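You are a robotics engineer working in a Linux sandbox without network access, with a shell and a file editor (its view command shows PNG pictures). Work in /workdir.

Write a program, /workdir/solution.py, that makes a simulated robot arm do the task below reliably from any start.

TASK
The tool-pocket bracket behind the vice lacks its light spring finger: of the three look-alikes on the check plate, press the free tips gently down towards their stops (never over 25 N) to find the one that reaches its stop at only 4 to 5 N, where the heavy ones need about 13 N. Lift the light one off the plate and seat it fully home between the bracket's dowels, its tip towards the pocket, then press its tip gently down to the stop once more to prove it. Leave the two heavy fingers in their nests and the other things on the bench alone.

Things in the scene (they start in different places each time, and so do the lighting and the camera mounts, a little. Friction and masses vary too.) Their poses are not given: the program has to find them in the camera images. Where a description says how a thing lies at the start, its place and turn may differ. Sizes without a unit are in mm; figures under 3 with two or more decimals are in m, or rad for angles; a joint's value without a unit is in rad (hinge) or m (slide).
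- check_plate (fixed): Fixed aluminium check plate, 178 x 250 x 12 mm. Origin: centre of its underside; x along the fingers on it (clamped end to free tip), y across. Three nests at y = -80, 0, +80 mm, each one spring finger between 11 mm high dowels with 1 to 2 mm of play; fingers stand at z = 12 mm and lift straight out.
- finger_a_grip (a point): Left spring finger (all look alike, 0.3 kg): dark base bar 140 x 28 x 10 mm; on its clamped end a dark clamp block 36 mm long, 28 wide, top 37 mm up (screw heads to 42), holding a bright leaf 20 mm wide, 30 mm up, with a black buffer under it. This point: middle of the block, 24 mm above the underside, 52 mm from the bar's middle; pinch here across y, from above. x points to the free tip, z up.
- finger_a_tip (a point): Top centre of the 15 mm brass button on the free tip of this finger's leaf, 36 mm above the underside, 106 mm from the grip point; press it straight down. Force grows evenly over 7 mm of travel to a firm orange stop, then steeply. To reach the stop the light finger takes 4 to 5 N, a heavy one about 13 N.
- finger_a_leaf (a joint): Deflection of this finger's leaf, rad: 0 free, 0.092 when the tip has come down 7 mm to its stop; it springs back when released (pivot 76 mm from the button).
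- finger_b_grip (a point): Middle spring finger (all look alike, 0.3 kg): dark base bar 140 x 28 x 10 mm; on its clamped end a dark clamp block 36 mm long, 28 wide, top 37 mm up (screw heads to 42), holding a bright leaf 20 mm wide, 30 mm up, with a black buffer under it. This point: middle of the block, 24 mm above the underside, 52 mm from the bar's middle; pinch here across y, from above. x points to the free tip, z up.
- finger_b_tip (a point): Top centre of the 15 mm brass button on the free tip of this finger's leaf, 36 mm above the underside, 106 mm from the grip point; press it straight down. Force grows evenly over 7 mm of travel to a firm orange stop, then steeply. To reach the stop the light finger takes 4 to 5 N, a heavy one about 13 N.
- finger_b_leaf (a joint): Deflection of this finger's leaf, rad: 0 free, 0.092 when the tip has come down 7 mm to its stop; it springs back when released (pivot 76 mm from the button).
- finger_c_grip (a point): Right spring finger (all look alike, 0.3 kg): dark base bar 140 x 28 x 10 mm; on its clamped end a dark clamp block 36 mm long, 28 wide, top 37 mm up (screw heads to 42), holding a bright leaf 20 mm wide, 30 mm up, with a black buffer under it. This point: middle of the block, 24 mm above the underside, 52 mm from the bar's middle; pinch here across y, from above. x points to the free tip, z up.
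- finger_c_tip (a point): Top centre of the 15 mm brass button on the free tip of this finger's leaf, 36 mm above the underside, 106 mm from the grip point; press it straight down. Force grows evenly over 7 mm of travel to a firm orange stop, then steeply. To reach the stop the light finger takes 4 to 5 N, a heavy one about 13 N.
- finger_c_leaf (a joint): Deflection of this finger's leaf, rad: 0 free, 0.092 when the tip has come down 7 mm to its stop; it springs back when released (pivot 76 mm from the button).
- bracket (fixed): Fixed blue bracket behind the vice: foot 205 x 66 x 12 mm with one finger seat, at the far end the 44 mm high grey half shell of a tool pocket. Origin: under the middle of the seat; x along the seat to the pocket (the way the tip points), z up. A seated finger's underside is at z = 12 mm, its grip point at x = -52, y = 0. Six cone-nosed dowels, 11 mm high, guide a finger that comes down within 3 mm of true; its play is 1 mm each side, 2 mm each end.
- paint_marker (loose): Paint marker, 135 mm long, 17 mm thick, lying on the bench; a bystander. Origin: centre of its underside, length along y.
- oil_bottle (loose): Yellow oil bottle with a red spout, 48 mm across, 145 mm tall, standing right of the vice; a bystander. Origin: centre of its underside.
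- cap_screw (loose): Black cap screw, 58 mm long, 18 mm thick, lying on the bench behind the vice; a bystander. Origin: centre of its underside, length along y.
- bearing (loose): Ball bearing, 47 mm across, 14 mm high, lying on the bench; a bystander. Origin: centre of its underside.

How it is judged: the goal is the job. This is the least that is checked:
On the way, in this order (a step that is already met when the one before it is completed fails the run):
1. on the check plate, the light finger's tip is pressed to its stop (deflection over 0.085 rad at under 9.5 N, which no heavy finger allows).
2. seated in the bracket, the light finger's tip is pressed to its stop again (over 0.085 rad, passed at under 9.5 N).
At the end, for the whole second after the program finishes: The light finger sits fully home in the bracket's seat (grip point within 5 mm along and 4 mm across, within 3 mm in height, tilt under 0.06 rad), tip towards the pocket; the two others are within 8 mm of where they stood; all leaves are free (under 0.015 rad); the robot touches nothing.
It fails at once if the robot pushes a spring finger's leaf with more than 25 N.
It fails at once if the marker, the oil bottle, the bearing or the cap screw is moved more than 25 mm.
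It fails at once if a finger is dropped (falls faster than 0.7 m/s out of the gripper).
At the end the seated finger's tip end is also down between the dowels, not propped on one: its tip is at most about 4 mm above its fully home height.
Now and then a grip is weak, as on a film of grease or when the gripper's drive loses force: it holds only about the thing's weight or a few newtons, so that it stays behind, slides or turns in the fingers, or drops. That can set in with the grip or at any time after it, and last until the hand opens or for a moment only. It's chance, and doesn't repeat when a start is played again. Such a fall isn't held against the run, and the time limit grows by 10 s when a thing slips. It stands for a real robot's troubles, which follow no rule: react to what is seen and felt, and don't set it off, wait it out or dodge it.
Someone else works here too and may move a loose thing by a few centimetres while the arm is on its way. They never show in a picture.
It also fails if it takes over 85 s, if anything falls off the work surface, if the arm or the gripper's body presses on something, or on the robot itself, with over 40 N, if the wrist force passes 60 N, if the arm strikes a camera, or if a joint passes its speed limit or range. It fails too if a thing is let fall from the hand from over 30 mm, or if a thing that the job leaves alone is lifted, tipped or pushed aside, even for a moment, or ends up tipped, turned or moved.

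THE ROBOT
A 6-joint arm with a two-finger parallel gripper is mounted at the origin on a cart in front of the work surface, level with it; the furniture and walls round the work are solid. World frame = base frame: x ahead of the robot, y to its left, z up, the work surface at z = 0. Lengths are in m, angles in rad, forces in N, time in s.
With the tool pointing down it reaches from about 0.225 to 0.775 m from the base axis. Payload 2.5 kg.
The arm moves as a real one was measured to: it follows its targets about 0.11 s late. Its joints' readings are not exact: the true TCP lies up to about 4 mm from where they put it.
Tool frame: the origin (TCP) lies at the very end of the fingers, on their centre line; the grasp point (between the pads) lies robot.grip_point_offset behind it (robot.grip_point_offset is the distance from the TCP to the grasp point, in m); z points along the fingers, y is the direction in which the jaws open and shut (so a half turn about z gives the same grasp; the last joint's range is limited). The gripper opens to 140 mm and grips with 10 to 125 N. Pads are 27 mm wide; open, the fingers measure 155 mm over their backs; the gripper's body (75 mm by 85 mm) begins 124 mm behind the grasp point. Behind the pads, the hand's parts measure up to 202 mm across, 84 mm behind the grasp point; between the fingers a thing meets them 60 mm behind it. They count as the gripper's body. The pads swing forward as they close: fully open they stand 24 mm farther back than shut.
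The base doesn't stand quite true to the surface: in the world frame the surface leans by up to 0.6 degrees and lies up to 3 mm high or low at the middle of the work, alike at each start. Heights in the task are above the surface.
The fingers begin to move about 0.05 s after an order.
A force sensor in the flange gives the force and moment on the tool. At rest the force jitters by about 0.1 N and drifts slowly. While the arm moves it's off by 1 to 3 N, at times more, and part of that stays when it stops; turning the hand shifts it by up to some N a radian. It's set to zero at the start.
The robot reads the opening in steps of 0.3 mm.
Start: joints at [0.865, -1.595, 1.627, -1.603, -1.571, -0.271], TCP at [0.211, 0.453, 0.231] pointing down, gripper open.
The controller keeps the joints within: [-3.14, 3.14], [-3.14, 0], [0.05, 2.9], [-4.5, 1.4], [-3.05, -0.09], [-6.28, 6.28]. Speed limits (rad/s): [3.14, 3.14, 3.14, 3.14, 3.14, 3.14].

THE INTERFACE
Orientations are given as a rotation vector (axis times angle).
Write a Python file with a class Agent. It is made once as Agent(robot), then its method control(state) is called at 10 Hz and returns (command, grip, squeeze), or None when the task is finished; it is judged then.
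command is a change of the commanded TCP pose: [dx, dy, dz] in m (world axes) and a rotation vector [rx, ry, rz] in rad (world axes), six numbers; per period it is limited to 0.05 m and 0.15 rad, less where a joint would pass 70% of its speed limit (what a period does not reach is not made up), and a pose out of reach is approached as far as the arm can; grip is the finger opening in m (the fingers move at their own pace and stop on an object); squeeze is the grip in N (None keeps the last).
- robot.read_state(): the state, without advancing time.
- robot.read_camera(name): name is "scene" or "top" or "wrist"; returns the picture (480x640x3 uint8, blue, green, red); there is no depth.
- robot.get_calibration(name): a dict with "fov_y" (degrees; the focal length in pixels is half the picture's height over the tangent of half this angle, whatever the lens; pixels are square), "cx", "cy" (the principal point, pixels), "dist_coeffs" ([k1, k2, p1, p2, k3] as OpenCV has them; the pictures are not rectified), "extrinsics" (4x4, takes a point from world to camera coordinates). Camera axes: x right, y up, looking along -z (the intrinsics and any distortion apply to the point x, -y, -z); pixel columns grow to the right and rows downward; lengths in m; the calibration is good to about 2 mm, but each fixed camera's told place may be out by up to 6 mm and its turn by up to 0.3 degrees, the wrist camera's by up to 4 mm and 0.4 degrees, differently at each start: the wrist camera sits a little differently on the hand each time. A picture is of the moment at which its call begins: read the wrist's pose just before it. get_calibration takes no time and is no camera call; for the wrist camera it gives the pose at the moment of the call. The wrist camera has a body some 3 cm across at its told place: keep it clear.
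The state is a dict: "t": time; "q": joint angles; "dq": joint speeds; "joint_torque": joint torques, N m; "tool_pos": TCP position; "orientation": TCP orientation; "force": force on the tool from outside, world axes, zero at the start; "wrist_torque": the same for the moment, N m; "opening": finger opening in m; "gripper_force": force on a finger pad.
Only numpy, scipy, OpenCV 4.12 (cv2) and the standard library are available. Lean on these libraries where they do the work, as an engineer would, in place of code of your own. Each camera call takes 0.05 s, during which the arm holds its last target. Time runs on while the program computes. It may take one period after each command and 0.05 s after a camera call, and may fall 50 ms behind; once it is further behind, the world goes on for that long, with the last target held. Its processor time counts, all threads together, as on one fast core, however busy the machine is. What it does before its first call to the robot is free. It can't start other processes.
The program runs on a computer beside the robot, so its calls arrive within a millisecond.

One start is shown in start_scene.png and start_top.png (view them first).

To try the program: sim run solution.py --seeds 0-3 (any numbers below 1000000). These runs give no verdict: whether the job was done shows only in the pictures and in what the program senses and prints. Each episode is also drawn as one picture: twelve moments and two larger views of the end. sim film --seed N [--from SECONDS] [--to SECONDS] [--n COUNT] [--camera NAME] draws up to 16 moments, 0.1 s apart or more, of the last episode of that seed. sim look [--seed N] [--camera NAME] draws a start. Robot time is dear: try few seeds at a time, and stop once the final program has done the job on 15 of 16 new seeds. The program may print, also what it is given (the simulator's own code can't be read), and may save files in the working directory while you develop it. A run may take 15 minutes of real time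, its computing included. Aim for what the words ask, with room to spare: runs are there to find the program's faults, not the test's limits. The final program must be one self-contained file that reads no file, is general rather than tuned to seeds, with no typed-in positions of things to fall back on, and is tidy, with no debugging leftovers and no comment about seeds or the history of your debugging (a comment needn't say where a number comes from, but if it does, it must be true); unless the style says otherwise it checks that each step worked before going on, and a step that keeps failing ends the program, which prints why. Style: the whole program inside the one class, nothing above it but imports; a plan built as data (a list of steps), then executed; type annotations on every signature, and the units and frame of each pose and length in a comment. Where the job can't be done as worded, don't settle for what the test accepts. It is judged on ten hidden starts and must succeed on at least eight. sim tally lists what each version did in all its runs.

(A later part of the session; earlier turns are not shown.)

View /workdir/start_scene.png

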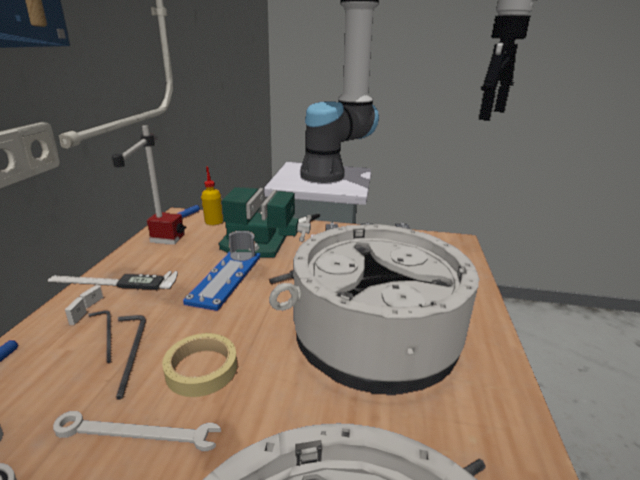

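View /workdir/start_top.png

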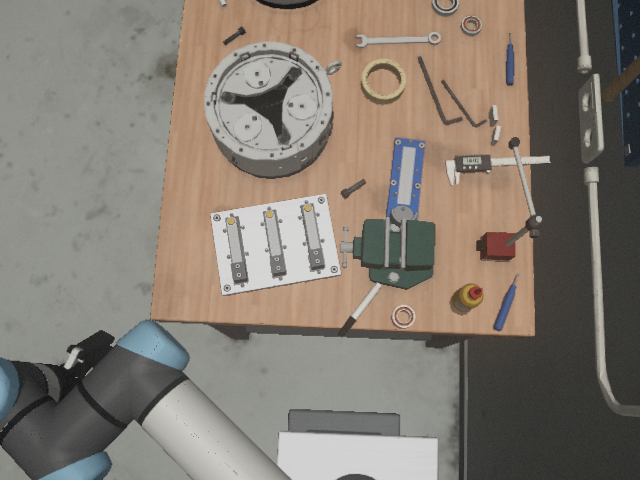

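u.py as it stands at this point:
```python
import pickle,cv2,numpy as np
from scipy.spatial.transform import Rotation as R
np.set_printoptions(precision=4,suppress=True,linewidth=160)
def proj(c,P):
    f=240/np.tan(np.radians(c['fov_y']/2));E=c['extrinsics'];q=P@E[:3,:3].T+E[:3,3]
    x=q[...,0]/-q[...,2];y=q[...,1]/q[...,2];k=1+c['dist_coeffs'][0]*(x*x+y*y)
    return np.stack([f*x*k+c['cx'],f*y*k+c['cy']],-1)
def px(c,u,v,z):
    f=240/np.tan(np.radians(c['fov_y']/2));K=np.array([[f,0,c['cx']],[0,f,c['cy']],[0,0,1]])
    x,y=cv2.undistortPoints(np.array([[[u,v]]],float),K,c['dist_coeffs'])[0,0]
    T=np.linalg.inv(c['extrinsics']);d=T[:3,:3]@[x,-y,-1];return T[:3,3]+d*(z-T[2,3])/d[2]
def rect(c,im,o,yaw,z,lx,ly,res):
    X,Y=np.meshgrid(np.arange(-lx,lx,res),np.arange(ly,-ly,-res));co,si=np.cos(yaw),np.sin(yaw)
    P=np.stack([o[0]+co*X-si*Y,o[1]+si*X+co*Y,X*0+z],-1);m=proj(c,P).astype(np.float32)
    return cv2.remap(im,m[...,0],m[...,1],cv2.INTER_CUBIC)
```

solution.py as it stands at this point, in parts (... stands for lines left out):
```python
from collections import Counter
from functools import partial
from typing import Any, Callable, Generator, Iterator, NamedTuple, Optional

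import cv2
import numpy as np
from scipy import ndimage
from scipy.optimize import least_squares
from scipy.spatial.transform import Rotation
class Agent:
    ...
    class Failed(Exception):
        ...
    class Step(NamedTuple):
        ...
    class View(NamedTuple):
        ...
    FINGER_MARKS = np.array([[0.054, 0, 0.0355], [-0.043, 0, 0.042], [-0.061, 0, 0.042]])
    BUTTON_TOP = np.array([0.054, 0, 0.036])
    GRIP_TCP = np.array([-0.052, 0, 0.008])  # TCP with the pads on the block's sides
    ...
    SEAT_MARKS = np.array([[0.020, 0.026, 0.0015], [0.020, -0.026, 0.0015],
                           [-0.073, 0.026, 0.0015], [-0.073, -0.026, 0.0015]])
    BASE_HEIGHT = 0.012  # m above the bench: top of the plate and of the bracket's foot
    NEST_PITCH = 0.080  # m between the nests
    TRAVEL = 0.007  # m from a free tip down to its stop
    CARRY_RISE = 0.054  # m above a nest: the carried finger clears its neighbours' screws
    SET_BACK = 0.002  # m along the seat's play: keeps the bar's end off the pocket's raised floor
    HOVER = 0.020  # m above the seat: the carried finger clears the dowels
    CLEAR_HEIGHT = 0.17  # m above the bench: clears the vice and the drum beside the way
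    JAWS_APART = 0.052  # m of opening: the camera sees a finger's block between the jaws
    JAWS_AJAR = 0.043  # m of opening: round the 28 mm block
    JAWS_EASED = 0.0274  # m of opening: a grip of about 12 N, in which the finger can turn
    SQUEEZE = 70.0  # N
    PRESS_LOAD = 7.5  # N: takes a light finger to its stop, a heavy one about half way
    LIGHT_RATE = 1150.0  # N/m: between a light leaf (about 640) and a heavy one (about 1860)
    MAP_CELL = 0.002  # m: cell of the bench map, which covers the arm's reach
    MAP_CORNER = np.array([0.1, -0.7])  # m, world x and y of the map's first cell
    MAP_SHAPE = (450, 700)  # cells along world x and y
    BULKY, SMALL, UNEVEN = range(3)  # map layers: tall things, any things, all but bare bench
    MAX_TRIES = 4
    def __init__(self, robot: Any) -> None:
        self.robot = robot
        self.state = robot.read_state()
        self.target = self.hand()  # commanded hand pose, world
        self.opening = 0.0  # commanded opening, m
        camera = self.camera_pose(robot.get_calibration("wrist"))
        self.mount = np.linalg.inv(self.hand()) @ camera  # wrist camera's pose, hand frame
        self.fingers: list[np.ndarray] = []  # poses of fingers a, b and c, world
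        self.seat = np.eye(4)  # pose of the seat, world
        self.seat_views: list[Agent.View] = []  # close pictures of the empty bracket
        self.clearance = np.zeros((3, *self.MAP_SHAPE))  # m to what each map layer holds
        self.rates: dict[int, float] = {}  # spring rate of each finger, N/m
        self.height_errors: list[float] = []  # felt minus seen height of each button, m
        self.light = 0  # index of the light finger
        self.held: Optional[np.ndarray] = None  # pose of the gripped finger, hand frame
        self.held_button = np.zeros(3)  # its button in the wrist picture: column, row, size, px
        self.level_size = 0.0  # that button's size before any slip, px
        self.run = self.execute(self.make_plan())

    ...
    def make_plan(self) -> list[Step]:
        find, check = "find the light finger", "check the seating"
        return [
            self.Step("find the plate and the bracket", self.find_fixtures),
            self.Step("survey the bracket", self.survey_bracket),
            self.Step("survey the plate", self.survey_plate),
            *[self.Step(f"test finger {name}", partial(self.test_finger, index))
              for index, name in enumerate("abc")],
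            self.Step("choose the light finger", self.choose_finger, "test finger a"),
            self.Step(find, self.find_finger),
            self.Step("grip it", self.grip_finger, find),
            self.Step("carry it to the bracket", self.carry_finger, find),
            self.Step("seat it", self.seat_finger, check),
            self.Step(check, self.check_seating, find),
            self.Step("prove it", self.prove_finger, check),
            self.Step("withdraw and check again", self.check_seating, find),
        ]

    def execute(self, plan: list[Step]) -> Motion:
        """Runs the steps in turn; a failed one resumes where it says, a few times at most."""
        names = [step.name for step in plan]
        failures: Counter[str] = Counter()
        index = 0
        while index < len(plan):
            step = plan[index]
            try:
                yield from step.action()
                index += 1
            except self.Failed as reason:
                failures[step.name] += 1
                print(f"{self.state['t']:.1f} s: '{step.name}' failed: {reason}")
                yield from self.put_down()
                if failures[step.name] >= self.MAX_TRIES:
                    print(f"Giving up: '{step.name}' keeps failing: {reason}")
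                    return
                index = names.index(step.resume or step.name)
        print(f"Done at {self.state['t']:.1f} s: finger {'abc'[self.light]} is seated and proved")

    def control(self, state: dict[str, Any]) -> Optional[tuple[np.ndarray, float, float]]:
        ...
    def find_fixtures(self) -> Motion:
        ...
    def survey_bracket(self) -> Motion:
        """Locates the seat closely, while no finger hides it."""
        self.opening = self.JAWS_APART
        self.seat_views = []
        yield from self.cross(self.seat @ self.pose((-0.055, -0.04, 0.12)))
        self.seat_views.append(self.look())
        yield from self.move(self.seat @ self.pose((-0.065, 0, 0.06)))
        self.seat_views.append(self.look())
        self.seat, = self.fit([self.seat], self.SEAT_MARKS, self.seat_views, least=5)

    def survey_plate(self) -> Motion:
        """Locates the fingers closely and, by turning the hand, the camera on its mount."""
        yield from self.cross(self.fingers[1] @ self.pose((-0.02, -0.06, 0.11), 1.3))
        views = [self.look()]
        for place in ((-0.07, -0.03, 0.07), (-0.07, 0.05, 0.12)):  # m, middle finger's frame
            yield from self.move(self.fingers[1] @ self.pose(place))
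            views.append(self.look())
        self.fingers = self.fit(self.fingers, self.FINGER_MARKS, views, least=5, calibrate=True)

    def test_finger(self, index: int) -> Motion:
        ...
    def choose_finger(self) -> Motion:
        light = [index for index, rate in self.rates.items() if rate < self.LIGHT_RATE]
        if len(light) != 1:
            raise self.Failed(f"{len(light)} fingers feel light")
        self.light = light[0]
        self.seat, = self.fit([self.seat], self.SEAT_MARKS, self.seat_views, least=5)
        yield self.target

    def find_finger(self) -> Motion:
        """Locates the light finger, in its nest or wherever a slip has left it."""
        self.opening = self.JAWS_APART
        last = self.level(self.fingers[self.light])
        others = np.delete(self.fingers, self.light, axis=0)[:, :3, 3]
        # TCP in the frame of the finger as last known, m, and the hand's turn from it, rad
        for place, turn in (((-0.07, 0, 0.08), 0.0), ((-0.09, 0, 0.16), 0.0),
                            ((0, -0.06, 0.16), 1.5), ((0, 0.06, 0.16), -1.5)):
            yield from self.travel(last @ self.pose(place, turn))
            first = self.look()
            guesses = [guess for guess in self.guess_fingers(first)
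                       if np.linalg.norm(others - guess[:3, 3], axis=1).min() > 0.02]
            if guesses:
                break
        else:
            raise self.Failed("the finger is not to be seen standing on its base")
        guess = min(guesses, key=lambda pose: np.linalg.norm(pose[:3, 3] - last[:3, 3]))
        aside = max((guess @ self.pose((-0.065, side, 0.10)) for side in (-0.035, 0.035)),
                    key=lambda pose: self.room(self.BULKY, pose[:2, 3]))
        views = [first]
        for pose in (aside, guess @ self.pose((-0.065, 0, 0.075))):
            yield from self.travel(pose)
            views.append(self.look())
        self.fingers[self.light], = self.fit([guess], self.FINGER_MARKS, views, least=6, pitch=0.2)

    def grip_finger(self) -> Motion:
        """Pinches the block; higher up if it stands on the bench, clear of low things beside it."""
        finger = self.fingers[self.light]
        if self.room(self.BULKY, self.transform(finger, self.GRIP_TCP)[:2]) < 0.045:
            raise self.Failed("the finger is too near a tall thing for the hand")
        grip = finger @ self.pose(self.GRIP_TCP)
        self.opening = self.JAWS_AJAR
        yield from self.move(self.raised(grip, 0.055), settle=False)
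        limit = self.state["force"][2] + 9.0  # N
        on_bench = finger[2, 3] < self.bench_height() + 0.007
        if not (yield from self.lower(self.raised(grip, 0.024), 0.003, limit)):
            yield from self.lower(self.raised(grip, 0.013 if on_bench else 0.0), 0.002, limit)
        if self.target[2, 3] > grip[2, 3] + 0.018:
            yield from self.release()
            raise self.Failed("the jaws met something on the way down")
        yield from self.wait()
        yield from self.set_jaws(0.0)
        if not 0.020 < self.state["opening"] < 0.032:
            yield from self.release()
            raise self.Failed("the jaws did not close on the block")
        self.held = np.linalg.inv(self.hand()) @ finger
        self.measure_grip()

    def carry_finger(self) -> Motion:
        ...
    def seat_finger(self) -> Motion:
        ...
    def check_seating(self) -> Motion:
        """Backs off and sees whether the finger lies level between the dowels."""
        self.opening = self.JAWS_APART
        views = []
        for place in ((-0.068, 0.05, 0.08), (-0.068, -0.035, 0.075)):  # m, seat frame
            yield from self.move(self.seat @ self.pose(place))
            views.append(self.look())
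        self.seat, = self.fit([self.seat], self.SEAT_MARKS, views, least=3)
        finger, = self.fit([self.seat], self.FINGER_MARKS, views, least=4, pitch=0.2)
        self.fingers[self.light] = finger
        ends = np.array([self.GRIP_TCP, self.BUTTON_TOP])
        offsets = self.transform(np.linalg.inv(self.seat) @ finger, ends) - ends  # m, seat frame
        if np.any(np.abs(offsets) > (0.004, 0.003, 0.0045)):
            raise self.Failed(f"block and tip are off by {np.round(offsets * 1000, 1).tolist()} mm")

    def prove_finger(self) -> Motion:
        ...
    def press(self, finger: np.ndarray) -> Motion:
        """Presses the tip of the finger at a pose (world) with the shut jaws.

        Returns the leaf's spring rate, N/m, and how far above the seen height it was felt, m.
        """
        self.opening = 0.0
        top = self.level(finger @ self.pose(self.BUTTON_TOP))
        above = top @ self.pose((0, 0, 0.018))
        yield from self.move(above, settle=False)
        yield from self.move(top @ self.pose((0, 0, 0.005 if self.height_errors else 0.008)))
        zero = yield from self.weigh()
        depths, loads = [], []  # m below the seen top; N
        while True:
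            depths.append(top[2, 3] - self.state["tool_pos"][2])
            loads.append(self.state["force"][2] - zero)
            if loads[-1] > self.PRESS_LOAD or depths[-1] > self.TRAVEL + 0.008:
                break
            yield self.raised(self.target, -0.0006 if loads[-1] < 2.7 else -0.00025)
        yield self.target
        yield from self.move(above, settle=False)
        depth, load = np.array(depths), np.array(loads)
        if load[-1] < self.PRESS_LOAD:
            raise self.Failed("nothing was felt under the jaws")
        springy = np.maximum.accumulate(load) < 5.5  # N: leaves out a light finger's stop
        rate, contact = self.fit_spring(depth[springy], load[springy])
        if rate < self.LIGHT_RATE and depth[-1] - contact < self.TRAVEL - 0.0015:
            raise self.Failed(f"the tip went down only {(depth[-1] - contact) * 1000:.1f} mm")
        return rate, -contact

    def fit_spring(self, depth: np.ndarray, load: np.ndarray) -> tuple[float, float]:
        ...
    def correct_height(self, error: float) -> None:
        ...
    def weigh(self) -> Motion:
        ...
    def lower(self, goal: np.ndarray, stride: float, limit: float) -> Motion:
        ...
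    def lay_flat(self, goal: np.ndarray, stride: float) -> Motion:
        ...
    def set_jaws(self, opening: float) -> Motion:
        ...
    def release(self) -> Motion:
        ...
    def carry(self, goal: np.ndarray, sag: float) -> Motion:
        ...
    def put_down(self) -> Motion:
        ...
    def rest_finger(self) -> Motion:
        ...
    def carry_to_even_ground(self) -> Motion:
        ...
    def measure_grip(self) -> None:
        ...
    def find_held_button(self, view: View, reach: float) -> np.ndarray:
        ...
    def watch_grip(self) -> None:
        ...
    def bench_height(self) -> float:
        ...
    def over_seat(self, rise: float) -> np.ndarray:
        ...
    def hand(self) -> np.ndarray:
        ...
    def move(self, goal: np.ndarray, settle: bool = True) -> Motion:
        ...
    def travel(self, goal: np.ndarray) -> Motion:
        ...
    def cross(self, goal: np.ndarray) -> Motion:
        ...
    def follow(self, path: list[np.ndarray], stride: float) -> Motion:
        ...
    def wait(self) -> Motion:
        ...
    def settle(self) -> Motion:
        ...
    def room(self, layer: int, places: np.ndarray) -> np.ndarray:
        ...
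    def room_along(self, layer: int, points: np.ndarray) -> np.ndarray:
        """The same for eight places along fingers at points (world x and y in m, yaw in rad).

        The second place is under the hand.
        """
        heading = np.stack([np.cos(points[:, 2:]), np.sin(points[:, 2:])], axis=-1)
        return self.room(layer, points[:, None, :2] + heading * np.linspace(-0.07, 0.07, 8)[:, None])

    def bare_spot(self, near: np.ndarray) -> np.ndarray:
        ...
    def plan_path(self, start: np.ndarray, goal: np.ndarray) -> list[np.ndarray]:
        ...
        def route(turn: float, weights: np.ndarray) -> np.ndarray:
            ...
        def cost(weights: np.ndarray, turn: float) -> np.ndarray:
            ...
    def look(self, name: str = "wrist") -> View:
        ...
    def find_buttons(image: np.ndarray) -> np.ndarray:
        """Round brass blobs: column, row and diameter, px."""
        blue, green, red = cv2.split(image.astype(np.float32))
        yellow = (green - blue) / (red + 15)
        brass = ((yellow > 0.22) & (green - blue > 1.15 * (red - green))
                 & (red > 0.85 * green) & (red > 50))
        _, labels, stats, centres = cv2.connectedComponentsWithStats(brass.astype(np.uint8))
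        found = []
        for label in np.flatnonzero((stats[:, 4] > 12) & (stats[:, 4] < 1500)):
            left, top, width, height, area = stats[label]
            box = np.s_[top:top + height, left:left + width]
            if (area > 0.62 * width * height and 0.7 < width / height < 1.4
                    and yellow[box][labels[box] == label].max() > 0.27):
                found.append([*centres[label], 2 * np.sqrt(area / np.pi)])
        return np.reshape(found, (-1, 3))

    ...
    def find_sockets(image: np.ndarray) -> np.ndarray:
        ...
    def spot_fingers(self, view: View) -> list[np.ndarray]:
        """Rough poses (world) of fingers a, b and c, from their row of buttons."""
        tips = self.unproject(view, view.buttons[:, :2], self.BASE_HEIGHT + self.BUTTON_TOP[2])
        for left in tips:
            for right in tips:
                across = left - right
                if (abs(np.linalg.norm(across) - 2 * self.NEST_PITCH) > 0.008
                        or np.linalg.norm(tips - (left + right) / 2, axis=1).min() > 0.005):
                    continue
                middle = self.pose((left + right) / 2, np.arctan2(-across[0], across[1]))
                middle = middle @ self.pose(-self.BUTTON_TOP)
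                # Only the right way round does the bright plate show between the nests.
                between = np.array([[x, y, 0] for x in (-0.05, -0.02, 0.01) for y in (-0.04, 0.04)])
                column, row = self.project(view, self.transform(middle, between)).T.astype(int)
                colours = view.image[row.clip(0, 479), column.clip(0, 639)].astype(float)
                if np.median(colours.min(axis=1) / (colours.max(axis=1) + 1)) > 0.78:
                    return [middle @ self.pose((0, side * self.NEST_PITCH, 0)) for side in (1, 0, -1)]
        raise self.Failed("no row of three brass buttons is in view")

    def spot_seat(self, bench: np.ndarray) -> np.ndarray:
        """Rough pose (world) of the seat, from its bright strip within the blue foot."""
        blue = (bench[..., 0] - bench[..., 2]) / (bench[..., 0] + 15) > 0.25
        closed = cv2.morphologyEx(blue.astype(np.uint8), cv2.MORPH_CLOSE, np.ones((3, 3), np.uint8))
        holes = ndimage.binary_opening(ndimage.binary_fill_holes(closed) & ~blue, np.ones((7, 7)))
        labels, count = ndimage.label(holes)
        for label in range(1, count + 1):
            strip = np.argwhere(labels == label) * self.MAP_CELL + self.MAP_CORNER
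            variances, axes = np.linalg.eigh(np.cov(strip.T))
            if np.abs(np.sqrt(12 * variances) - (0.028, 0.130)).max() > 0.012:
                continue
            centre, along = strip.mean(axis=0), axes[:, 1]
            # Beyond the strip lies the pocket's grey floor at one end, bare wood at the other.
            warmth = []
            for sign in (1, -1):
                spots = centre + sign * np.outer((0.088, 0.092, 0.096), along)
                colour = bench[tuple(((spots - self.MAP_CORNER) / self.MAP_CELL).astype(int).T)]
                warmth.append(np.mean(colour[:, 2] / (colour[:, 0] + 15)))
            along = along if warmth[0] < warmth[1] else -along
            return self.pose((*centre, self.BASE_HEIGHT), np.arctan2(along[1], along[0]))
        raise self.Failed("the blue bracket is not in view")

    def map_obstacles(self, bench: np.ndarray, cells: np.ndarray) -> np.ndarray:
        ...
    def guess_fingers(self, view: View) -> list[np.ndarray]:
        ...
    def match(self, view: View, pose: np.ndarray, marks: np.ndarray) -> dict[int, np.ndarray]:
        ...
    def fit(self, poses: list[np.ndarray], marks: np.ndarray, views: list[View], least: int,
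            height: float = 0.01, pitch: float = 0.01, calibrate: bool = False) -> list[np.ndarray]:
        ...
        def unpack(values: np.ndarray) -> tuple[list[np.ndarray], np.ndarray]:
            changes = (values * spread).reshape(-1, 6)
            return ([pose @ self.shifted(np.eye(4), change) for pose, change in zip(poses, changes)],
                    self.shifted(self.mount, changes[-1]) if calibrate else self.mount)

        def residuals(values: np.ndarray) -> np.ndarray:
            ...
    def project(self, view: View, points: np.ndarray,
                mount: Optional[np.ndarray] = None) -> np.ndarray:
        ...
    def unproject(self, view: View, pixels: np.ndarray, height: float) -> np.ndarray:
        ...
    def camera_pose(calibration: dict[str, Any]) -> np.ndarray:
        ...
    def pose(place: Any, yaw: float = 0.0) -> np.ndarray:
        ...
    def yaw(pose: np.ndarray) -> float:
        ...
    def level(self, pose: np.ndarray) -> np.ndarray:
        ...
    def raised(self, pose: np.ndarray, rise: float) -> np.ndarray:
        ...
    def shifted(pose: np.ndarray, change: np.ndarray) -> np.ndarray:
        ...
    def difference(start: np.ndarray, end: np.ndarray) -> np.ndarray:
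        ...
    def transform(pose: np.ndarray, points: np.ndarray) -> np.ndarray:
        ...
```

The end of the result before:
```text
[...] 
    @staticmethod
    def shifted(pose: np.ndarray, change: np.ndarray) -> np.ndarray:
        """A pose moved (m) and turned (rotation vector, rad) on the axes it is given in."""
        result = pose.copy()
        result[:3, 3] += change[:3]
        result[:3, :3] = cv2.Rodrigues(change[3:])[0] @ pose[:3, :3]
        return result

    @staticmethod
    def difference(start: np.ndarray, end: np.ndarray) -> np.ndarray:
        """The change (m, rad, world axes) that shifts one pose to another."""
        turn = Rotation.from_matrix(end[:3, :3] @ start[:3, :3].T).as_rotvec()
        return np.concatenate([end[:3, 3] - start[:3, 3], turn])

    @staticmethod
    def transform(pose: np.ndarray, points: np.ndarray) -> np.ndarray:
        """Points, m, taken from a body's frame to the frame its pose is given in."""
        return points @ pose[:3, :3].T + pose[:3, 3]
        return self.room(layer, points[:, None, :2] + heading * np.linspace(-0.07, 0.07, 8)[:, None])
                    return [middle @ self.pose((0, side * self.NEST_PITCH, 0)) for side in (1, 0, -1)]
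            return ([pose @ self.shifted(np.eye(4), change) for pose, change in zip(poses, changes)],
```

```bash
cd /workdir; python3 - <<'E'
exec(open('ed.py').read())
rep('''                yield from self.put_down()
''','''                try:
                    yield from self.put_down()
                except self.Failed as mishap:
                    print(f"Giving up: the finger could not be put down: {mishap}")
                    return
''')
rep('''            step = plan[index]
''','''            step = plan[index]
            self.nudge = failures[step.name] * np.array([-0.004, 0.008, 0.005])
''')
rep('''        self.run = ''','''        self.nudge = np.zeros(3)  # m, frame of the part looked at: a retry looks from elsewhere
        self.run = ''')
rep("self.pose((-0.055, -0.04, 0.12))","self.pose(self.nudge + (-0.055, -0.04, 0.12))")
rep("self.pose((-0.065, 0, 0.06))","self.pose(self.nudge + (-0.065, 0, 0.06))")
rep('''        self.seat_views = []
''','''        self.seat_views = []  # from two TCP places: m, seat frame
''')
rep('''        self.seat_views.append(self.look())
        self.seat, = self.fit([self.seat], self.SEAT_MARKS, self.seat_views, least=5)
''','''        self.seat_views.append(self.look())
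        yield from self.locate_seat()

    def locate_seat(self) -> Motion:
        """Fits the seat to the pictures of the empty bracket, by the camera's present mount."""
        self.seat, = self.fit([self.seat], self.SEAT_MARKS, self.seat_views, least=5)
        yield self.target
''')
rep('''        self.light = light[0]
        self.seat, = self.fit([self.seat], self.SEAT_MARKS, self.seat_views, least=5)
''','''        self.light = light[0]
''')
rep('''            self.Step(find, self''','''            self.Step("locate the seat with the calibrated camera", self.locate_seat),
            self.Step(find, self''')
rep('''        yield from self.cross(self.fingers[1] @ self.pose((-0.02, -0.06, 0.11), 1.3))
''','''        # The TCP places are in m in the middle finger's frame; the first is turned by 1.3 rad.
        yield from self.cross(self.fingers[1] @ self.pose(self.nudge + (-0.02, -0.06, 0.11), 1.3))
''')
rep('''0.05, 0.12)):  # m, middle finger's frame
            yield from self.move(self.fingers[1] @ self.pose(place))''','''0.05, 0.12)):
            yield from self.move(self.fingers[1] @ self.pose(self.nudge + place))''')
rep("self.move(self.seat @ self.pose(place))","self.move(self.seat @ self.pose(self.nudge + place))")
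rep("last @ self.pose(place, turn)","last @ self.pose(self.nudge + place, turn)")
rep('''        aside = max(''','''        # Two more views (TCP in m, finger frame), one from the side that has more room.
        aside = max(''')
rep('''        return self.room(layer, points[:, None, :2] + heading * np.linspace(-0.07, 0.07, 8)[:, None])''','''        along = np.linspace(-0.07, 0.07, 8)[:, None]  # m, finger frame x
        return self.room(layer, points[:, None, :2] + heading * along)''')
rep('''                    return [middle @ self.pose((0, side * self.NEST_PITCH, 0)) for side in (1, 0, -1)]''','''                    return [middle @ self.pose((0, side * self.NEST_PITCH, 0))
                            for side in (1, 0, -1)]''')
rep('''            return ([pose @ self.shifted(np.eye(4), change) for pose, change in zip(poses, changes)],
                    self.shifted(self.mount, changes[-1]) if calibrate else self.mount)''','''            bodies = [pose @ self.shifted(np.eye(4), step) for pose, step in zip(poses, changes)]
            return bodies, self.shifted(self.mount, changes[-1]) if calibrate else self.mount''')
rep("between the nests.\n                between","between the nests (m, finger).\n                between")
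rep("# Only the right way round does the bright plate show between the nests (m, finger).","# Only the right way round is there bright plate at these places (m, finger frame).")
rep("(0.088, 0.092, 0.096), along)","(0.088, 0.092, 0.096), along)  # m, world")
rep("(0.028, 0.130)).max() > 0.012:","(0.028, 0.130)).max() > 0.012:  # its size, m")
rep('''        grip = finger @ self.pose(self.GRIP_TCP)
''','''        grip = finger @ self.pose(self.GRIP_TCP)  # hand pose, world; rises above it are in m
''')
rep('''        above = top @ self.pose((0, 0, 0.018))
''','''        above = top @ self.pose((0, 0, 0.018))  # both hand poses, world
''')
save()
E
mkdir -p looks; for s in $(seq 100 139); do f=$(sim look --seed $s --camera top | sed 's/picture: //'); mv $f looks/$s.png; done
cat > off2.py <<'E'
from u import *
from solution import Agent
import glob
np.set_printoptions(precision=3)
L=pickle.load(open('d/p1.pkl','rb'))
class Rb:
    def read_state(s): return L[2][1]
    def get_calibration(s,n): return L[0][2] if n=='top' else L[2][2]
    def read_camera(s,n): return s.im
out=[]
for f in sorted(glob.glob('looks/*.png')):
    r=Rb();r.im=cv2.imread(f);a=Agent(r)
    b,g,rr=cv2.split(r.im.astype(float));y=(g-b)/(rr+15);B=a.find_buttons(r.im)
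    out.append(r.im[90:340,120:480])
    try: list(a.find_fixtures())
    except a.Failed as e: print(f,'FAIL',e,B);continue
    o=[]
    for k in range(3):
        a.light=k;P=a.plan_path(a.fingers[k],a.seat);pts=np.array([[*p[:2,3],a.yaw(p)] for p in P]);rm=a.room_along(0,pts);o.append('%.0f/%.0f/%.0f/%.0f'%(P[0][2,3]*1e3,rm.min()*1e3,rm[:,1].min()*1e3,a.room_along(1,pts).min()*1e3))
    print(f[6:9],a.fingers[1][:2,3],'%.2f'%a.yaw(a.fingers[1]),a.seat[:2,3],'%.2f'%a.yaw(a.seat),len(B),[round(float(y[int(v+.5),int(u+.5)]),2) for u,v,d in B][:4],o)
cv2.imwrite('m.png',cv2.resize(np.vstack([np.hstack(out[i:i+8]) for i in range(0,40,8)]),None,fx=.68,fy=.68,interpolation=cv2.INTER_AREA))
E
python3 off2.py
```

View /workdir/m.png

```text
100 [0.49  0.226] -0.46 [ 0.663 -0.061] -3.11 3 [0.32, 0.31, 0.32] ['66/31/83/6', '66/31/84/-2', '66/31/83/-1']
101 [0.514 0.275] 0.07 [ 0.661 -0.101] -2.97 3 [0.32, 0.32, 0.32] ['66/32/62/9', '66/32/62/3', '66/32/62/7']
102 [0.475 0.162] -0.13 [ 0.659 -0.124] -3.06 3 [0.28, 0.3, 0.29] ['66/31/83/-5', '66/31/83/-5', '66/31/83/-6']
103 [0.504 0.3  ] 0.02 [ 0.637 -0.08 ] 3.07 3 [0.33, 0.35, 0.34] ['66/31/76/-3', '66/31/76/-2', '66/31/76/7']
104 [0.504 0.166] -0.14 [ 0.661 -0.104] 3.01 3 [0.31, 0.31, 0.31] ['66/31/83/1', '66/31/84/-2', '66/31/84/1']
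105 [0.483 0.276] -0.07 [ 0.675 -0.097] -3.10 3 [0.34, 0.35, 0.34] ['66/31/84/3', '66/31/84/7', '66/31/83/-4']
106 [0.52  0.246] -0.07 [ 0.655 -0.08 ] 3.11 3 [0.31, 0.31, 0.31] ['66/31/75/2', '66/31/75/2', '66/31/75/-5']
107 [0.506 0.279] -0.12 [ 0.639 -0.141] 2.98 3 [0.34, 0.34, 0.32] ['66/31/44/25', '66/31/44/23', '66/31/44/9']
108 [0.648 0.212] -3.13 [ 0.65  -0.139] 2.95 3 [0.32, 0.32, 0.32] ['66/25/45/-3', '170/13/46/-2', '170/13/51/-4']
109 [0.51  0.281] -0.07 [ 0.645 -0.119] -3.14 3 [0.32, 0.29, 0.32] ['66/31/62/0', '66/31/62/-2', '66/31/62/-6']
110 [0.508 0.233] -0.12 [ 0.644 -0.112] 2.99 3 [0.32, 0.32, 0.33] ['66/31/58/-2', '66/31/58/-5', '66/31/58/-5']
111 [0.469 0.161] -0.06 [ 0.644 -0.101] -3.13 3 [0.33, 0.32, 0.33] ['66/30/84/-4', '66/30/84/-0', '66/30/84/-4']
112 [0.461 0.266] 0.04 [ 0.64  -0.112] 3.07 3 [0.32, 0.32, 0.33] ['66/31/83/2', '66/31/82/-5', '66/31/83/-3']
113 [0.489 0.22 ] -0.07 [ 0.673 -0.086] -3.08 3 [0.33, 0.32, 0.32] ['66/31/84/-4', '66/31/83/-2', '66/31/84/-2']
114 [0.475 0.216] -0.15 [ 0.663 -0.076] -3.12 3 [0.37, 0.36, 0.37] ['66/31/84/29', '66/31/84/26', '66/31/84/27']
115 [0.464 0.207] -0.11 [ 0.646 -0.133] 3.00 3 [0.33, 0.34, 0.36] ['66/31/54/19', '66/31/54/24', '66/31/54/9']
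looks/116.png FAIL the blue bracket is not in view [[171.5   245.5     6.383]
 [210.056 247.75    6.77 ]
 [249.229 249.571   6.676]]
117 [0.508 0.262] -0.17 [ 0.64  -0.138] 3.06 3 [0.31, 0.32, 0.31] ['66/30/70/-4', '66/30/70/-5', '66/30/70/-2']
118 [0.482 0.206] -0.14 [ 0.652 -0.104] 3.11 3 [0.33, 0.33, 0.33] ['66/30/60/2', '66/30/60/-3', '66/30/60/-5']
119 [0.486 0.257] -0.24 [ 0.66  -0.094] -3.05 3 [0.31, 0.33, 0.32] ['66/30/56/-4', '66/30/56/2', '66/30/56/-2']
120 [0.437 0.224] 0.03 [ 0.681 -0.101] -3.14 3 [0.34, 0.33, 0.33] ['66/31/41/2', '66/31/41/2', '66/31/41/2']
121 [0.457 0.268] -0.12 [ 0.672 -0.073] 3.13 3 [0.28, 0.28, 0.27] ['66/30/55/-3', '66/30/55/-5', '66/30/55/-5']
122 [0.502 0.239] 0.05 [ 0.689 -0.072] -3.09 3 [0.28, 0.28, 0.29] ['66/31/76/4', '66/31/76/3', '66/31/76/-5']
123 [0.509 0.251] 0.04 [ 0.681 -0.065] 3.08 3 [0.29, 0.3, 0.3] ['66/31/83/14', '66/31/84/8', '66/31/83/15']
124 [0.489 0.179] -0.13 [ 0.625 -0.149] 3.14 3 [0.32, 0.31, 0.31] ['66/33/60/-3', '66/33/60/-4', '66/33/60/-4']
125 [0.547 0.239] -0.31 [ 0.679 -0.094] -3.11 3 [0.3, 0.3, 0.3] ['66/31/86/-0', '66/31/85/0', '66/31/85/1']
126 [0.522 0.222] 0.30 [ 0.693 -0.079] -2.99 3 [0.33, 0.34, 0.33] ['66/31/69/11', '66/31/69/13', '66/31/69/19']
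127 [0.482 0.21 ] 0.01 [ 0.672 -0.138] -3.07 3 [0.29, 0.31, 0.3] ['66/31/53/6', '66/31/53/8', '66/31/53/13']
128 [0.514 0.25 ] 0.25 [ 0.687 -0.056] 3.07 3 [0.32, 0.31, 0.31] ['66/31/85/3', '66/31/85/4', '66/31/85/4']
129 [0.495 0.298] 0.04 [ 0.651 -0.099] 3.11 3 [0.33, 0.33, 0.31] ['66/31/64/11', '66/31/64/10', '66/31/64/14']
130 [0.459 0.234] 0.28 [ 0.691 -0.032] -3.08 3 [0.35, 0.34, 0.34] ['66/31/84/8', '66/31/84/-2', '66/31/84/9']
131 [0.512 0.161] -0.16 [ 0.67  -0.141] -3.14 3 [0.37, 0.37, 0.37] ['66/31/52/-3', '66/31/52/-4', '66/31/52/-1']
132 [0.529 0.262] 0.08 [ 0.677 -0.046] -3.09 3 [0.32, 0.33, 0.32] ['66/32/84/-8', '66/32/85/-3', '66/32/85/2']
133 [0.463 0.184] 0.16 [ 0.662 -0.063] -3.02 3 [0.3, 0.3, 0.3] ['66/30/84/-6', '66/30/84/-6', '66/30/84/-3']
134 [0.475 0.258] -0.11 [ 0.63  -0.106] 2.92 3 [0.33, 0.34, 0.33] ['66/31/85/7', '66/31/85/0', '66/31/86/3']
135 [0.509 0.203] 0.18 [ 0.673 -0.079] -3.06 3 [0.32, 0.31, 0.31] ['66/31/83/7', '66/31/84/2', '66/31/84/-4']
136 [0.496 0.274] 0.30 [ 0.658 -0.089] 3.05 3 [0.33, 0.35, 0.34] ['66/31/82/-1', '66/31/82/2', '66/31/82/-5']
137 [0.472 0.188] 0.15 [ 0.679 -0.097] -3.07 3 [0.36, 0.37, 0.36] ['66/31/84/-2', '66/31/82/-3', '66/31/84/-4']
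138 [0.463 0.212] -0.21 [ 0.653 -0.104] -3.09 3 [0.27, 0.27, 0.28] ['66/31/62/2', '66/31/62/-3', '66/31/62/-3']
139 [0.493 0.227] -0.23 [ 0.621 -0.102] 3.11 3 [0.3, 0.29, 0.29] ['66/31/85/1', '66/31/85/4', '66/31/84/-4']
```

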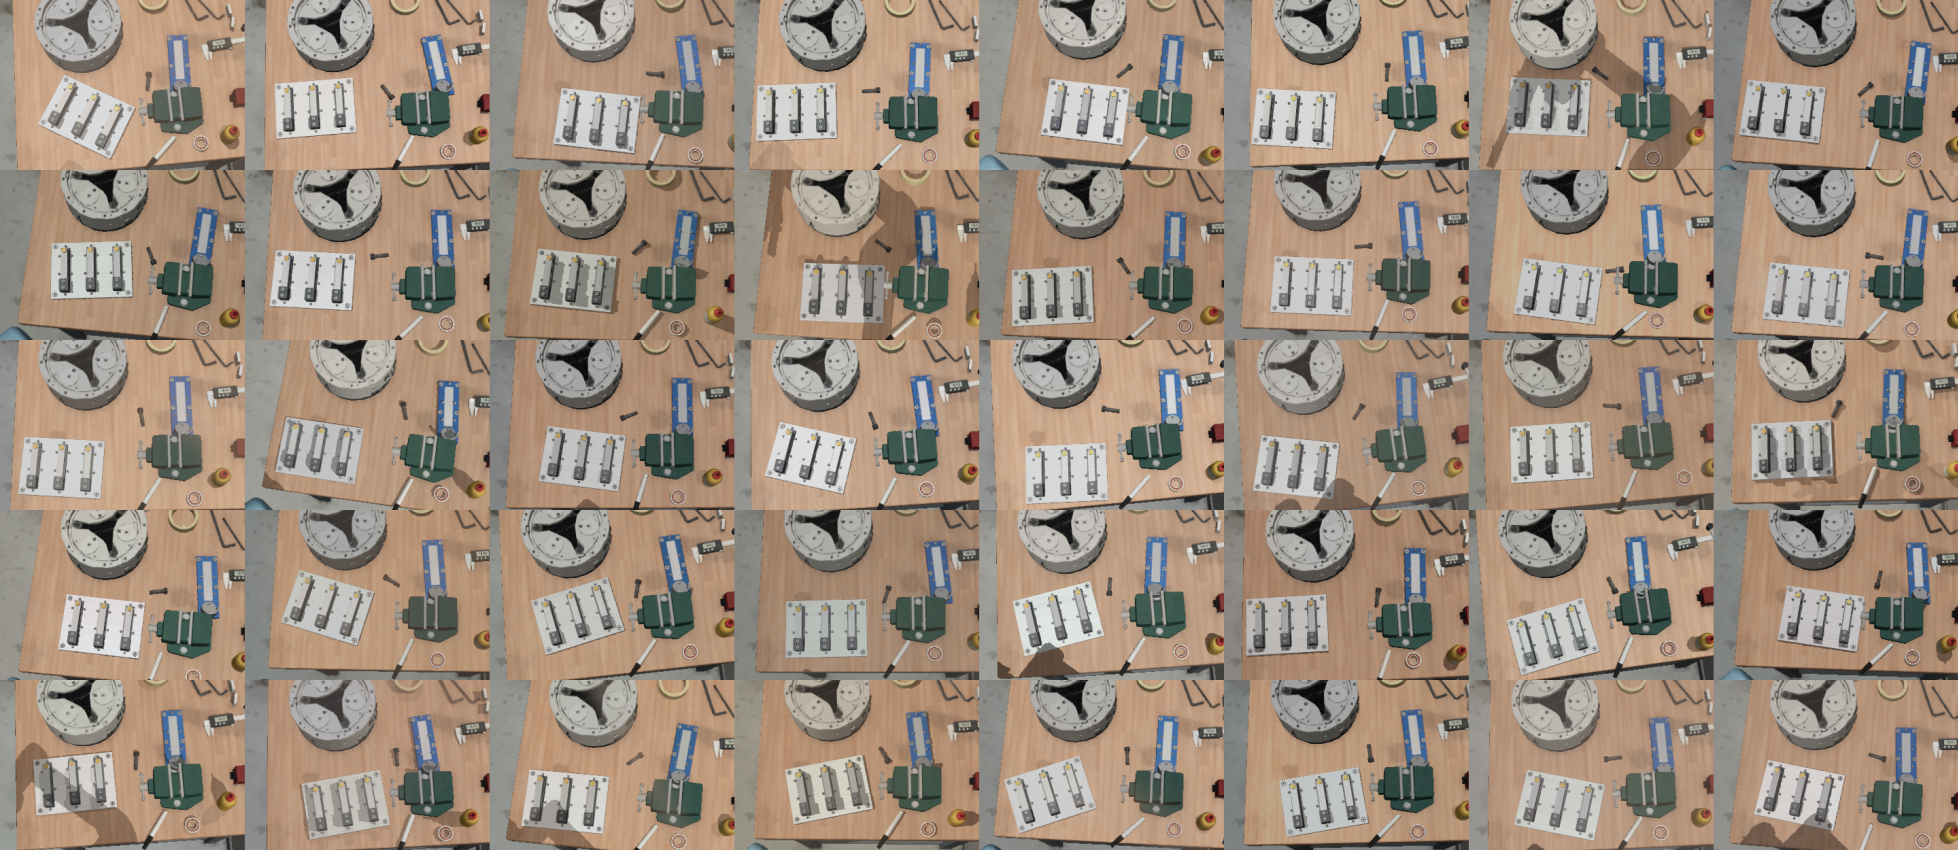

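```bash
cd /workdir; python3 - <<'E'
exec(open('ed.py').read())
block('''        """Round brass blobs''','''        return np.reshape(found, (-1, 3))''','''        """Round brass blobs on a plain ground: column, row and diameter, px."""
        blue, green, red = cv2.split(image.astype(np.float32))
        yellow = (green - blue) / (red + 15)
        hue = (green - blue > 1.15 * (red - green)) & (red > 0.85 * green) & (red > 40)
        peak = cv2.dilate(cv2.blur(yellow * hue, (3, 3)), np.ones((7, 7), np.uint8))
        brass = hue & (peak > 0.18) & (yellow > 0.6 * peak)
        _, _, stats, centres = cv2.connectedComponentsWithStats(brass.astype(np.uint8))
        found = []
        for label in np.flatnonzero((stats[:, 4] > 12) & (stats[:, 4] < 1500)):
            left, top, width, height, area = stats[label]
            corners = yellow[np.ix_([top, top + height - 1], [left, left + width - 1])]
            if (area > 0.62 * width * height and 0.7 < width / height < 1.4
                    and np.median(corners) < 0.55 * peak[top + height // 2, left + width // 2]):
                found.append([*centres[label], 2 * np.sqrt(area / np.pi)])
''')
block('''        for left in tips:''','''    def spot_seat''','''        middles = []
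        for left, right in permutations(tips, 2):
            across, centre = left - right, (left + right) / 2
            if (abs(np.linalg.norm(across) - 2 * self.NEST_PITCH) < 0.008
                    and np.linalg.norm(tips - centre, axis=1).min() < 0.005):
                at_tip = self.pose(centre, np.arctan2(-across[0], across[1]))
                middles.append(at_tip @ self.pose(-self.BUTTON_TOP))
        if not middles:
            raise self.Failed("no row of three brass buttons is in view")

        def colours(middle: np.ndarray, places: list[tuple[float, float, float]]) -> np.ndarray:
            pixels = self.project(view, self.transform(middle, np.array(places)))[None]
            return cv2.remap(view.image, pixels.astype(np.float32), None, cv2.INTER_LINEAR)[0] + 1.0

        def likeness(middle: np.ndarray) -> float:
            # The right way round, colourless plate lies between dark blocks (m, finger frame).
            plate = colours(middle, [(x, y, 0) for x in (-0.06, -0.02, 0.02) for y in (-0.04, 0.04)])
            blocks = colours(middle, [(-0.052, y + side, 0.037) for y in (-0.08, 0, 0.08)
                                      for side in (-0.009, 0.009)])
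            return np.mean(plate.min(axis=1) / plate.max(axis=1)) - blocks.mean() / plate.mean()

        middle = max(middles, key=likeness)
        return [middle @ self.pose((0, side * self.NEST_PITCH, 0)) for side in (1, 0, -1)]

''')
rep("from typing","from itertools import permutations\nfrom typing")
rep('''        blue = (bench[..., 0] - bench[..., 2]) / (bench[..., 0] + 15) > 0.25
''','''        blueness = (bench[..., 0] - bench[..., 2]) / (bench[..., 0] + 15)
        blue = (blueness > 0.12) & (blueness > 0.5 * cv2.dilate(blueness, np.ones((21, 21))))
''')
save()
E
cp looks/100.png /tmp/x.png; for i in 1 2 3 4 5 6; do cp pics/look_$i.png looks/00$i.png; done; cp start_top.png looks/000.png; python3 off2.py | cut -c1-110
python3 - <<'E'
from u import *
from solution import Agent
import glob
L=pickle.load(open('d/p1.pkl','rb'))
def tri(obs):
    A=[];B=[]
    for i,p in obs:
        cc=L[i][2];o=np.linalg.inv(cc['extrinsics'])[:3,3];d=px(cc,*p,0)-o;d/=np.linalg.norm(d);M=np.eye(3)-np.outer(d,d);A.append(M);B.append(M@o)
    return np.linalg.lstsq(np.vstack(A),np.hstack(B),rcond=None)[0]
print('knob',tri([(2,(524,94)),(3,(586,81)),(4,(629,40))]),'hub',tri([(2,(533,135)),(3,(598,134))]))
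# button detector regression on logged wrist pictures
for f in glob.glob('d/??????.pkl'):
    V=pickle.load(open(f,'rb'))['views'];miss=extra=n=0;dd=[];hs=[]
    for t,c,v,m,h in V[1:]:
        B=Agent.find_buttons(cv2.imdecode(v[0],1));O=v[5][v[5][:,2]>12]
        for o in O:
            n+=1;d=np.linalg.norm(B[:,:2]-o[:2],axis=1)
            if not len(d) or d.min()>3: miss+=1;print('  miss',t,o)
            else: dd.append(B[d.argmin()]-o)
        extra+=max(0,(B[:,2]>12).sum()-len(O))
    print(f,n,miss,extra,np.mean(dd,0),np.std(dd,0))
E
```

```text
000 [0.524 0.169] 0.16 [ 0.668 -0.111] 2.99 3 [0.28, 0.28, 0.3] ['66/31/84/-5', '66/31/84/-6', '66/31/72/-6']
001 [0.491 0.27 ] -0.15 [ 0.692 -0.091] -3.10 3 [0.31, 0.32, 0.31] ['66/30/80/2', '66/30/80/-5', '66/30/80/-6'
002 [0.508 0.261] -0.14 [ 0.67  -0.073] -3.02 3 [0.31, 0.32, 0.31] ['66/31/83/9', '66/31/83/4', '66/31/83/11']
003 [0.541 0.249] 0.11 [ 0.669 -0.12 ] -3.12 3 [0.32, 0.31, 0.31] ['66/31/68/2', '66/31/68/-2', '66/31/68/2']
004 [0.454 0.22 ] -0.23 [ 0.648 -0.085] -2.95 3 [0.36, 0.36, 0.35] ['66/31/83/-6', '66/31/83/0', '66/31/83/-5'
005 [0.475 0.239] -0.05 [ 0.654 -0.08 ] -3.11 3 [0.37, 0.37, 0.38] ['66/30/82/26', '66/30/83/27', '66/30/82/12
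006 [0.553 0.228] -0.35 [ 0.664 -0.098] 3.06 3 [0.31, 0.31, 0.32] ['66/31/78/-0', '66/31/78/1', '66/31/78/-4']
100 [0.49  0.225] -0.46 [ 0.664 -0.061] -3.11 3 [0.32, 0.31, 0.32] ['66/32/84/-3', '66/32/84/-1', '66/32/84/-2
101 [0.515 0.275] 0.07 [ 0.661 -0.101] -2.97 3 [0.32, 0.32, 0.32] ['66/32/63/9', '66/32/63/4', '66/32/63/7']
102 [0.475 0.162] -0.13 [ 0.659 -0.124] -3.06 3 [0.28, 0.3, 0.29] ['66/31/83/-6', '66/31/83/-4', '66/31/83/-5'
103 [0.504 0.3  ] 0.02 [ 0.637 -0.08 ] 3.07 3 [0.33, 0.35, 0.34] ['66/31/76/-2', '66/31/76/-2', '66/31/76/2']
104 [0.504 0.166] -0.14 [ 0.661 -0.104] 3.01 3 [0.31, 0.31, 0.31] ['66/31/84/-4', '66/31/84/2', '66/31/84/-1']
105 [0.483 0.276] -0.07 [ 0.675 -0.097] -3.10 3 [0.35, 0.35, 0.34] ['66/31/84/3', '66/31/84/7', '66/31/84/-4']
106 [0.52  0.246] -0.06 [ 0.654 -0.08 ] 3.11 3 [0.31, 0.31, 0.31] ['66/30/75/2', '66/30/75/1', '66/30/75/-5']
107 [0.506 0.279] -0.12 [ 0.639 -0.141] 2.97 3 [0.35, 0.34, 0.32] ['66/31/44/22', '66/31/44/23', '66/31/44/21'
108 [0.54  0.211] 0.01 [ 0.65  -0.139] 2.95 3 [0.32, 0.32, 0.32] ['66/31/61/9', '66/31/61/2', '66/31/61/2']
109 [0.511 0.281] -0.07 [ 0.645 -0.119] -3.14 3 [0.32, 0.31, 0.32] ['66/31/62/-0', '66/31/62/-1', '66/31/62/-2
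110 [0.508 0.233] -0.12 [ 0.644 -0.113] 2.98 3 [0.32, 0.32, 0.33] ['66/31/58/-2', '66/31/58/-4', '66/31/58/-5'
111 [0.469 0.16 ] -0.05 [ 0.644 -0.101] -3.13 3 [0.33, 0.32, 0.33] ['66/30/84/-4', '66/30/84/-1', '66/30/84/-4
112 [0.461 0.266] 0.05 [ 0.64  -0.112] 3.07 3 [0.32, 0.32, 0.32] ['66/30/83/-1', '66/30/82/-4', '66/30/82/-4']
113 [0.489 0.22 ] -0.07 [ 0.673 -0.086] -3.09 3 [0.33, 0.32, 0.32] ['66/31/85/-4', '66/31/84/2', '66/31/85/-0'
114 [0.475 0.216] -0.15 [ 0.663 -0.076] -3.12 3 [0.37, 0.36, 0.37] ['66/31/84/31', '66/31/83/31', '66/31/84/25
115 [0.464 0.207] -0.11 [ 0.647 -0.132] 3.00 3 [0.33, 0.34, 0.36] ['66/31/54/22', '66/31/54/21', '66/31/54/10'
116 [0.457 0.3  ] -0.07 [ 0.657 -0.067] -3.14 3 [0.3, 0.3, 0.29] ['66/31/86/-2', '66/31/86/-4', '66/31/86/-4']
117 [0.508 0.262] -0.18 [ 0.64  -0.137] 3.06 3 [0.31, 0.32, 0.31] ['66/30/70/2', '66/30/70/-3', '66/30/70/-3']
118 [0.482 0.206] -0.14 [ 0.652 -0.104] 3.11 3 [0.33, 0.33, 0.33] ['66/30/60/-4', '66/30/60/-3', '66/30/60/-5'
119 [0.486 0.257] -0.24 [ 0.66  -0.094] -3.05 3 [0.31, 0.31, 0.32] ['66/30/56/-5', '66/30/56/2', '66/30/56/-4'
120 [0.437 0.224] 0.03 [ 0.681 -0.101] -3.13 3 [0.33, 0.34, 0.33] ['66/31/41/2', '66/31/41/-4', '66/31/41/1']
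121 [0.457 0.268] -0.12 [ 0.672 -0.074] 3.13 3 [0.28, 0.28, 0.27] ['66/30/55/-4', '66/30/55/-4', '66/30/55/-5'
122 [0.503 0.239] 0.05 [ 0.689 -0.072] -3.09 3 [0.28, 0.28, 0.29] ['66/31/76/4', '66/31/76/6', '66/31/76/-5']
123 [0.509 0.251] 0.04 [ 0.681 -0.065] 3.08 3 [0.29, 0.3, 0.3] ['66/31/83/14', '66/31/83/9', '66/31/84/15']
124 [0.489 0.179] -0.13 [ 0.625 -0.149] 3.14 3 [0.32, 0.31, 0.31] ['66/33/59/-2', '66/33/59/-4', '66/33/59/-5'
125 [0.547 0.238] -0.31 [ 0.678 -0.094] -3.11 3 [0.3, 0.31, 0.31] ['66/30/86/-3', '66/30/85/-3', '66/30/85/-4'
126 [0.522 0.223] 0.29 [ 0.694 -0.079] -2.99 3 [0.33, 0.34, 0.33] ['66/31/69/16', '66/31/69/5', '66/31/69/10']
127 [0.482 0.21 ] 0.01 [ 0.672 -0.138] -3.07 3 [0.3, 0.31, 0.3] ['66/31/53/6', '66/31/53/9', '66/31/53/15']
128 [0.514 0.25 ] 0.25 [ 0.687 -0.056] 3.07 3 [0.32, 0.31, 0.31] ['66/31/85/3', '66/31/85/2', '66/31/85/-5']
129 [0.495 0.298] 0.04 [ 0.651 -0.099] 3.12 3 [0.33, 0.33, 0.31] ['66/31/65/12', '66/31/65/8', '66/31/65/11']
130 [0.459 0.234] 0.28 [ 0.69  -0.032] -3.08 3 [0.35, 0.34, 0.34] ['66/30/84/6', '66/30/84/-4', '66/30/84/12']
131 [0.512 0.161] -0.16 [ 0.67  -0.141] -3.14 3 [0.37, 0.37, 0.37] ['66/33/52/-4', '66/33/52/-4', '66/33/52/-4
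132 [0.529 0.262] 0.08 [ 0.677 -0.046] -3.09 3 [0.32, 0.33, 0.32] ['66/32/84/-8', '66/32/85/-3', '66/32/85/4']
133 [0.463 0.184] 0.16 [ 0.661 -0.063] -3.02 3 [0.3, 0.3, 0.3] ['66/30/84/-6', '66/30/84/-5', '66/30/83/-4']
134 [0.475 0.258] -0.11 [ 0.63  -0.106] 2.92 3 [0.34, 0.34, 0.33] ['66/30/85/7', '66/30/85/3', '66/30/85/4']
135 [0.509 0.202] 0.18 [ 0.673 -0.079] -3.06 3 [0.32, 0.31, 0.31] ['66/31/84/3', '66/31/84/-1', '66/31/83/4']
136 [0.496 0.274] 0.30 [ 0.659 -0.089] 3.05 3 [0.33, 0.35, 0.34] ['66/31/82/-7', '66/31/82/1', '66/31/82/-5']
137 [0.472 0.188] 0.15 [ 0.678 -0.097] -3.07 3 [0.36, 0.37, 0.36] ['66/30/84/-5', '66/30/84/-5', '66/30/84/-4'
138 [0.463 0.212] -0.21 [ 0.653 -0.104] -3.10 3 [0.27, 0.27, 0.28] ['66/31/62/2', '66/31/62/-1', '66/31/62/-1'
139 [0.493 0.227] -0.23 [ 0.621 -0.102] 3.11 3 [0.3, 0.29, 0.29] ['66/31/85/2', '66/31/85/3', '66/31/84/-4']
knob [0.5583 0.0501 0.0425] hub [0.5193 0.0486 0.0526]
d/866512.pkl 129 0 0 [ 0.0253  0.1027 -0.5306] [0.1426 0.0932 0.1762]
d/242707.pkl 107 0 1 [0.137  0.1379 0.0466] [0.1659 0.1264 0.208 ]
d/842247.pkl 209 0 1 [-0.0233  0.0891 -0.4372] [0.1163 0.1194 0.1786]
d/603467.pkl 78 0 0 [ 0.0246  0.044  -0.4285] [0.1207 0.0837 0.1131]
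  miss 43.9583 [164.7785 469.6779  13.7736]
d/999129.pkl 166 1 1 [-0.0519  0.0573 -0.4952] [0.1432 0.1172 0.1359]
```

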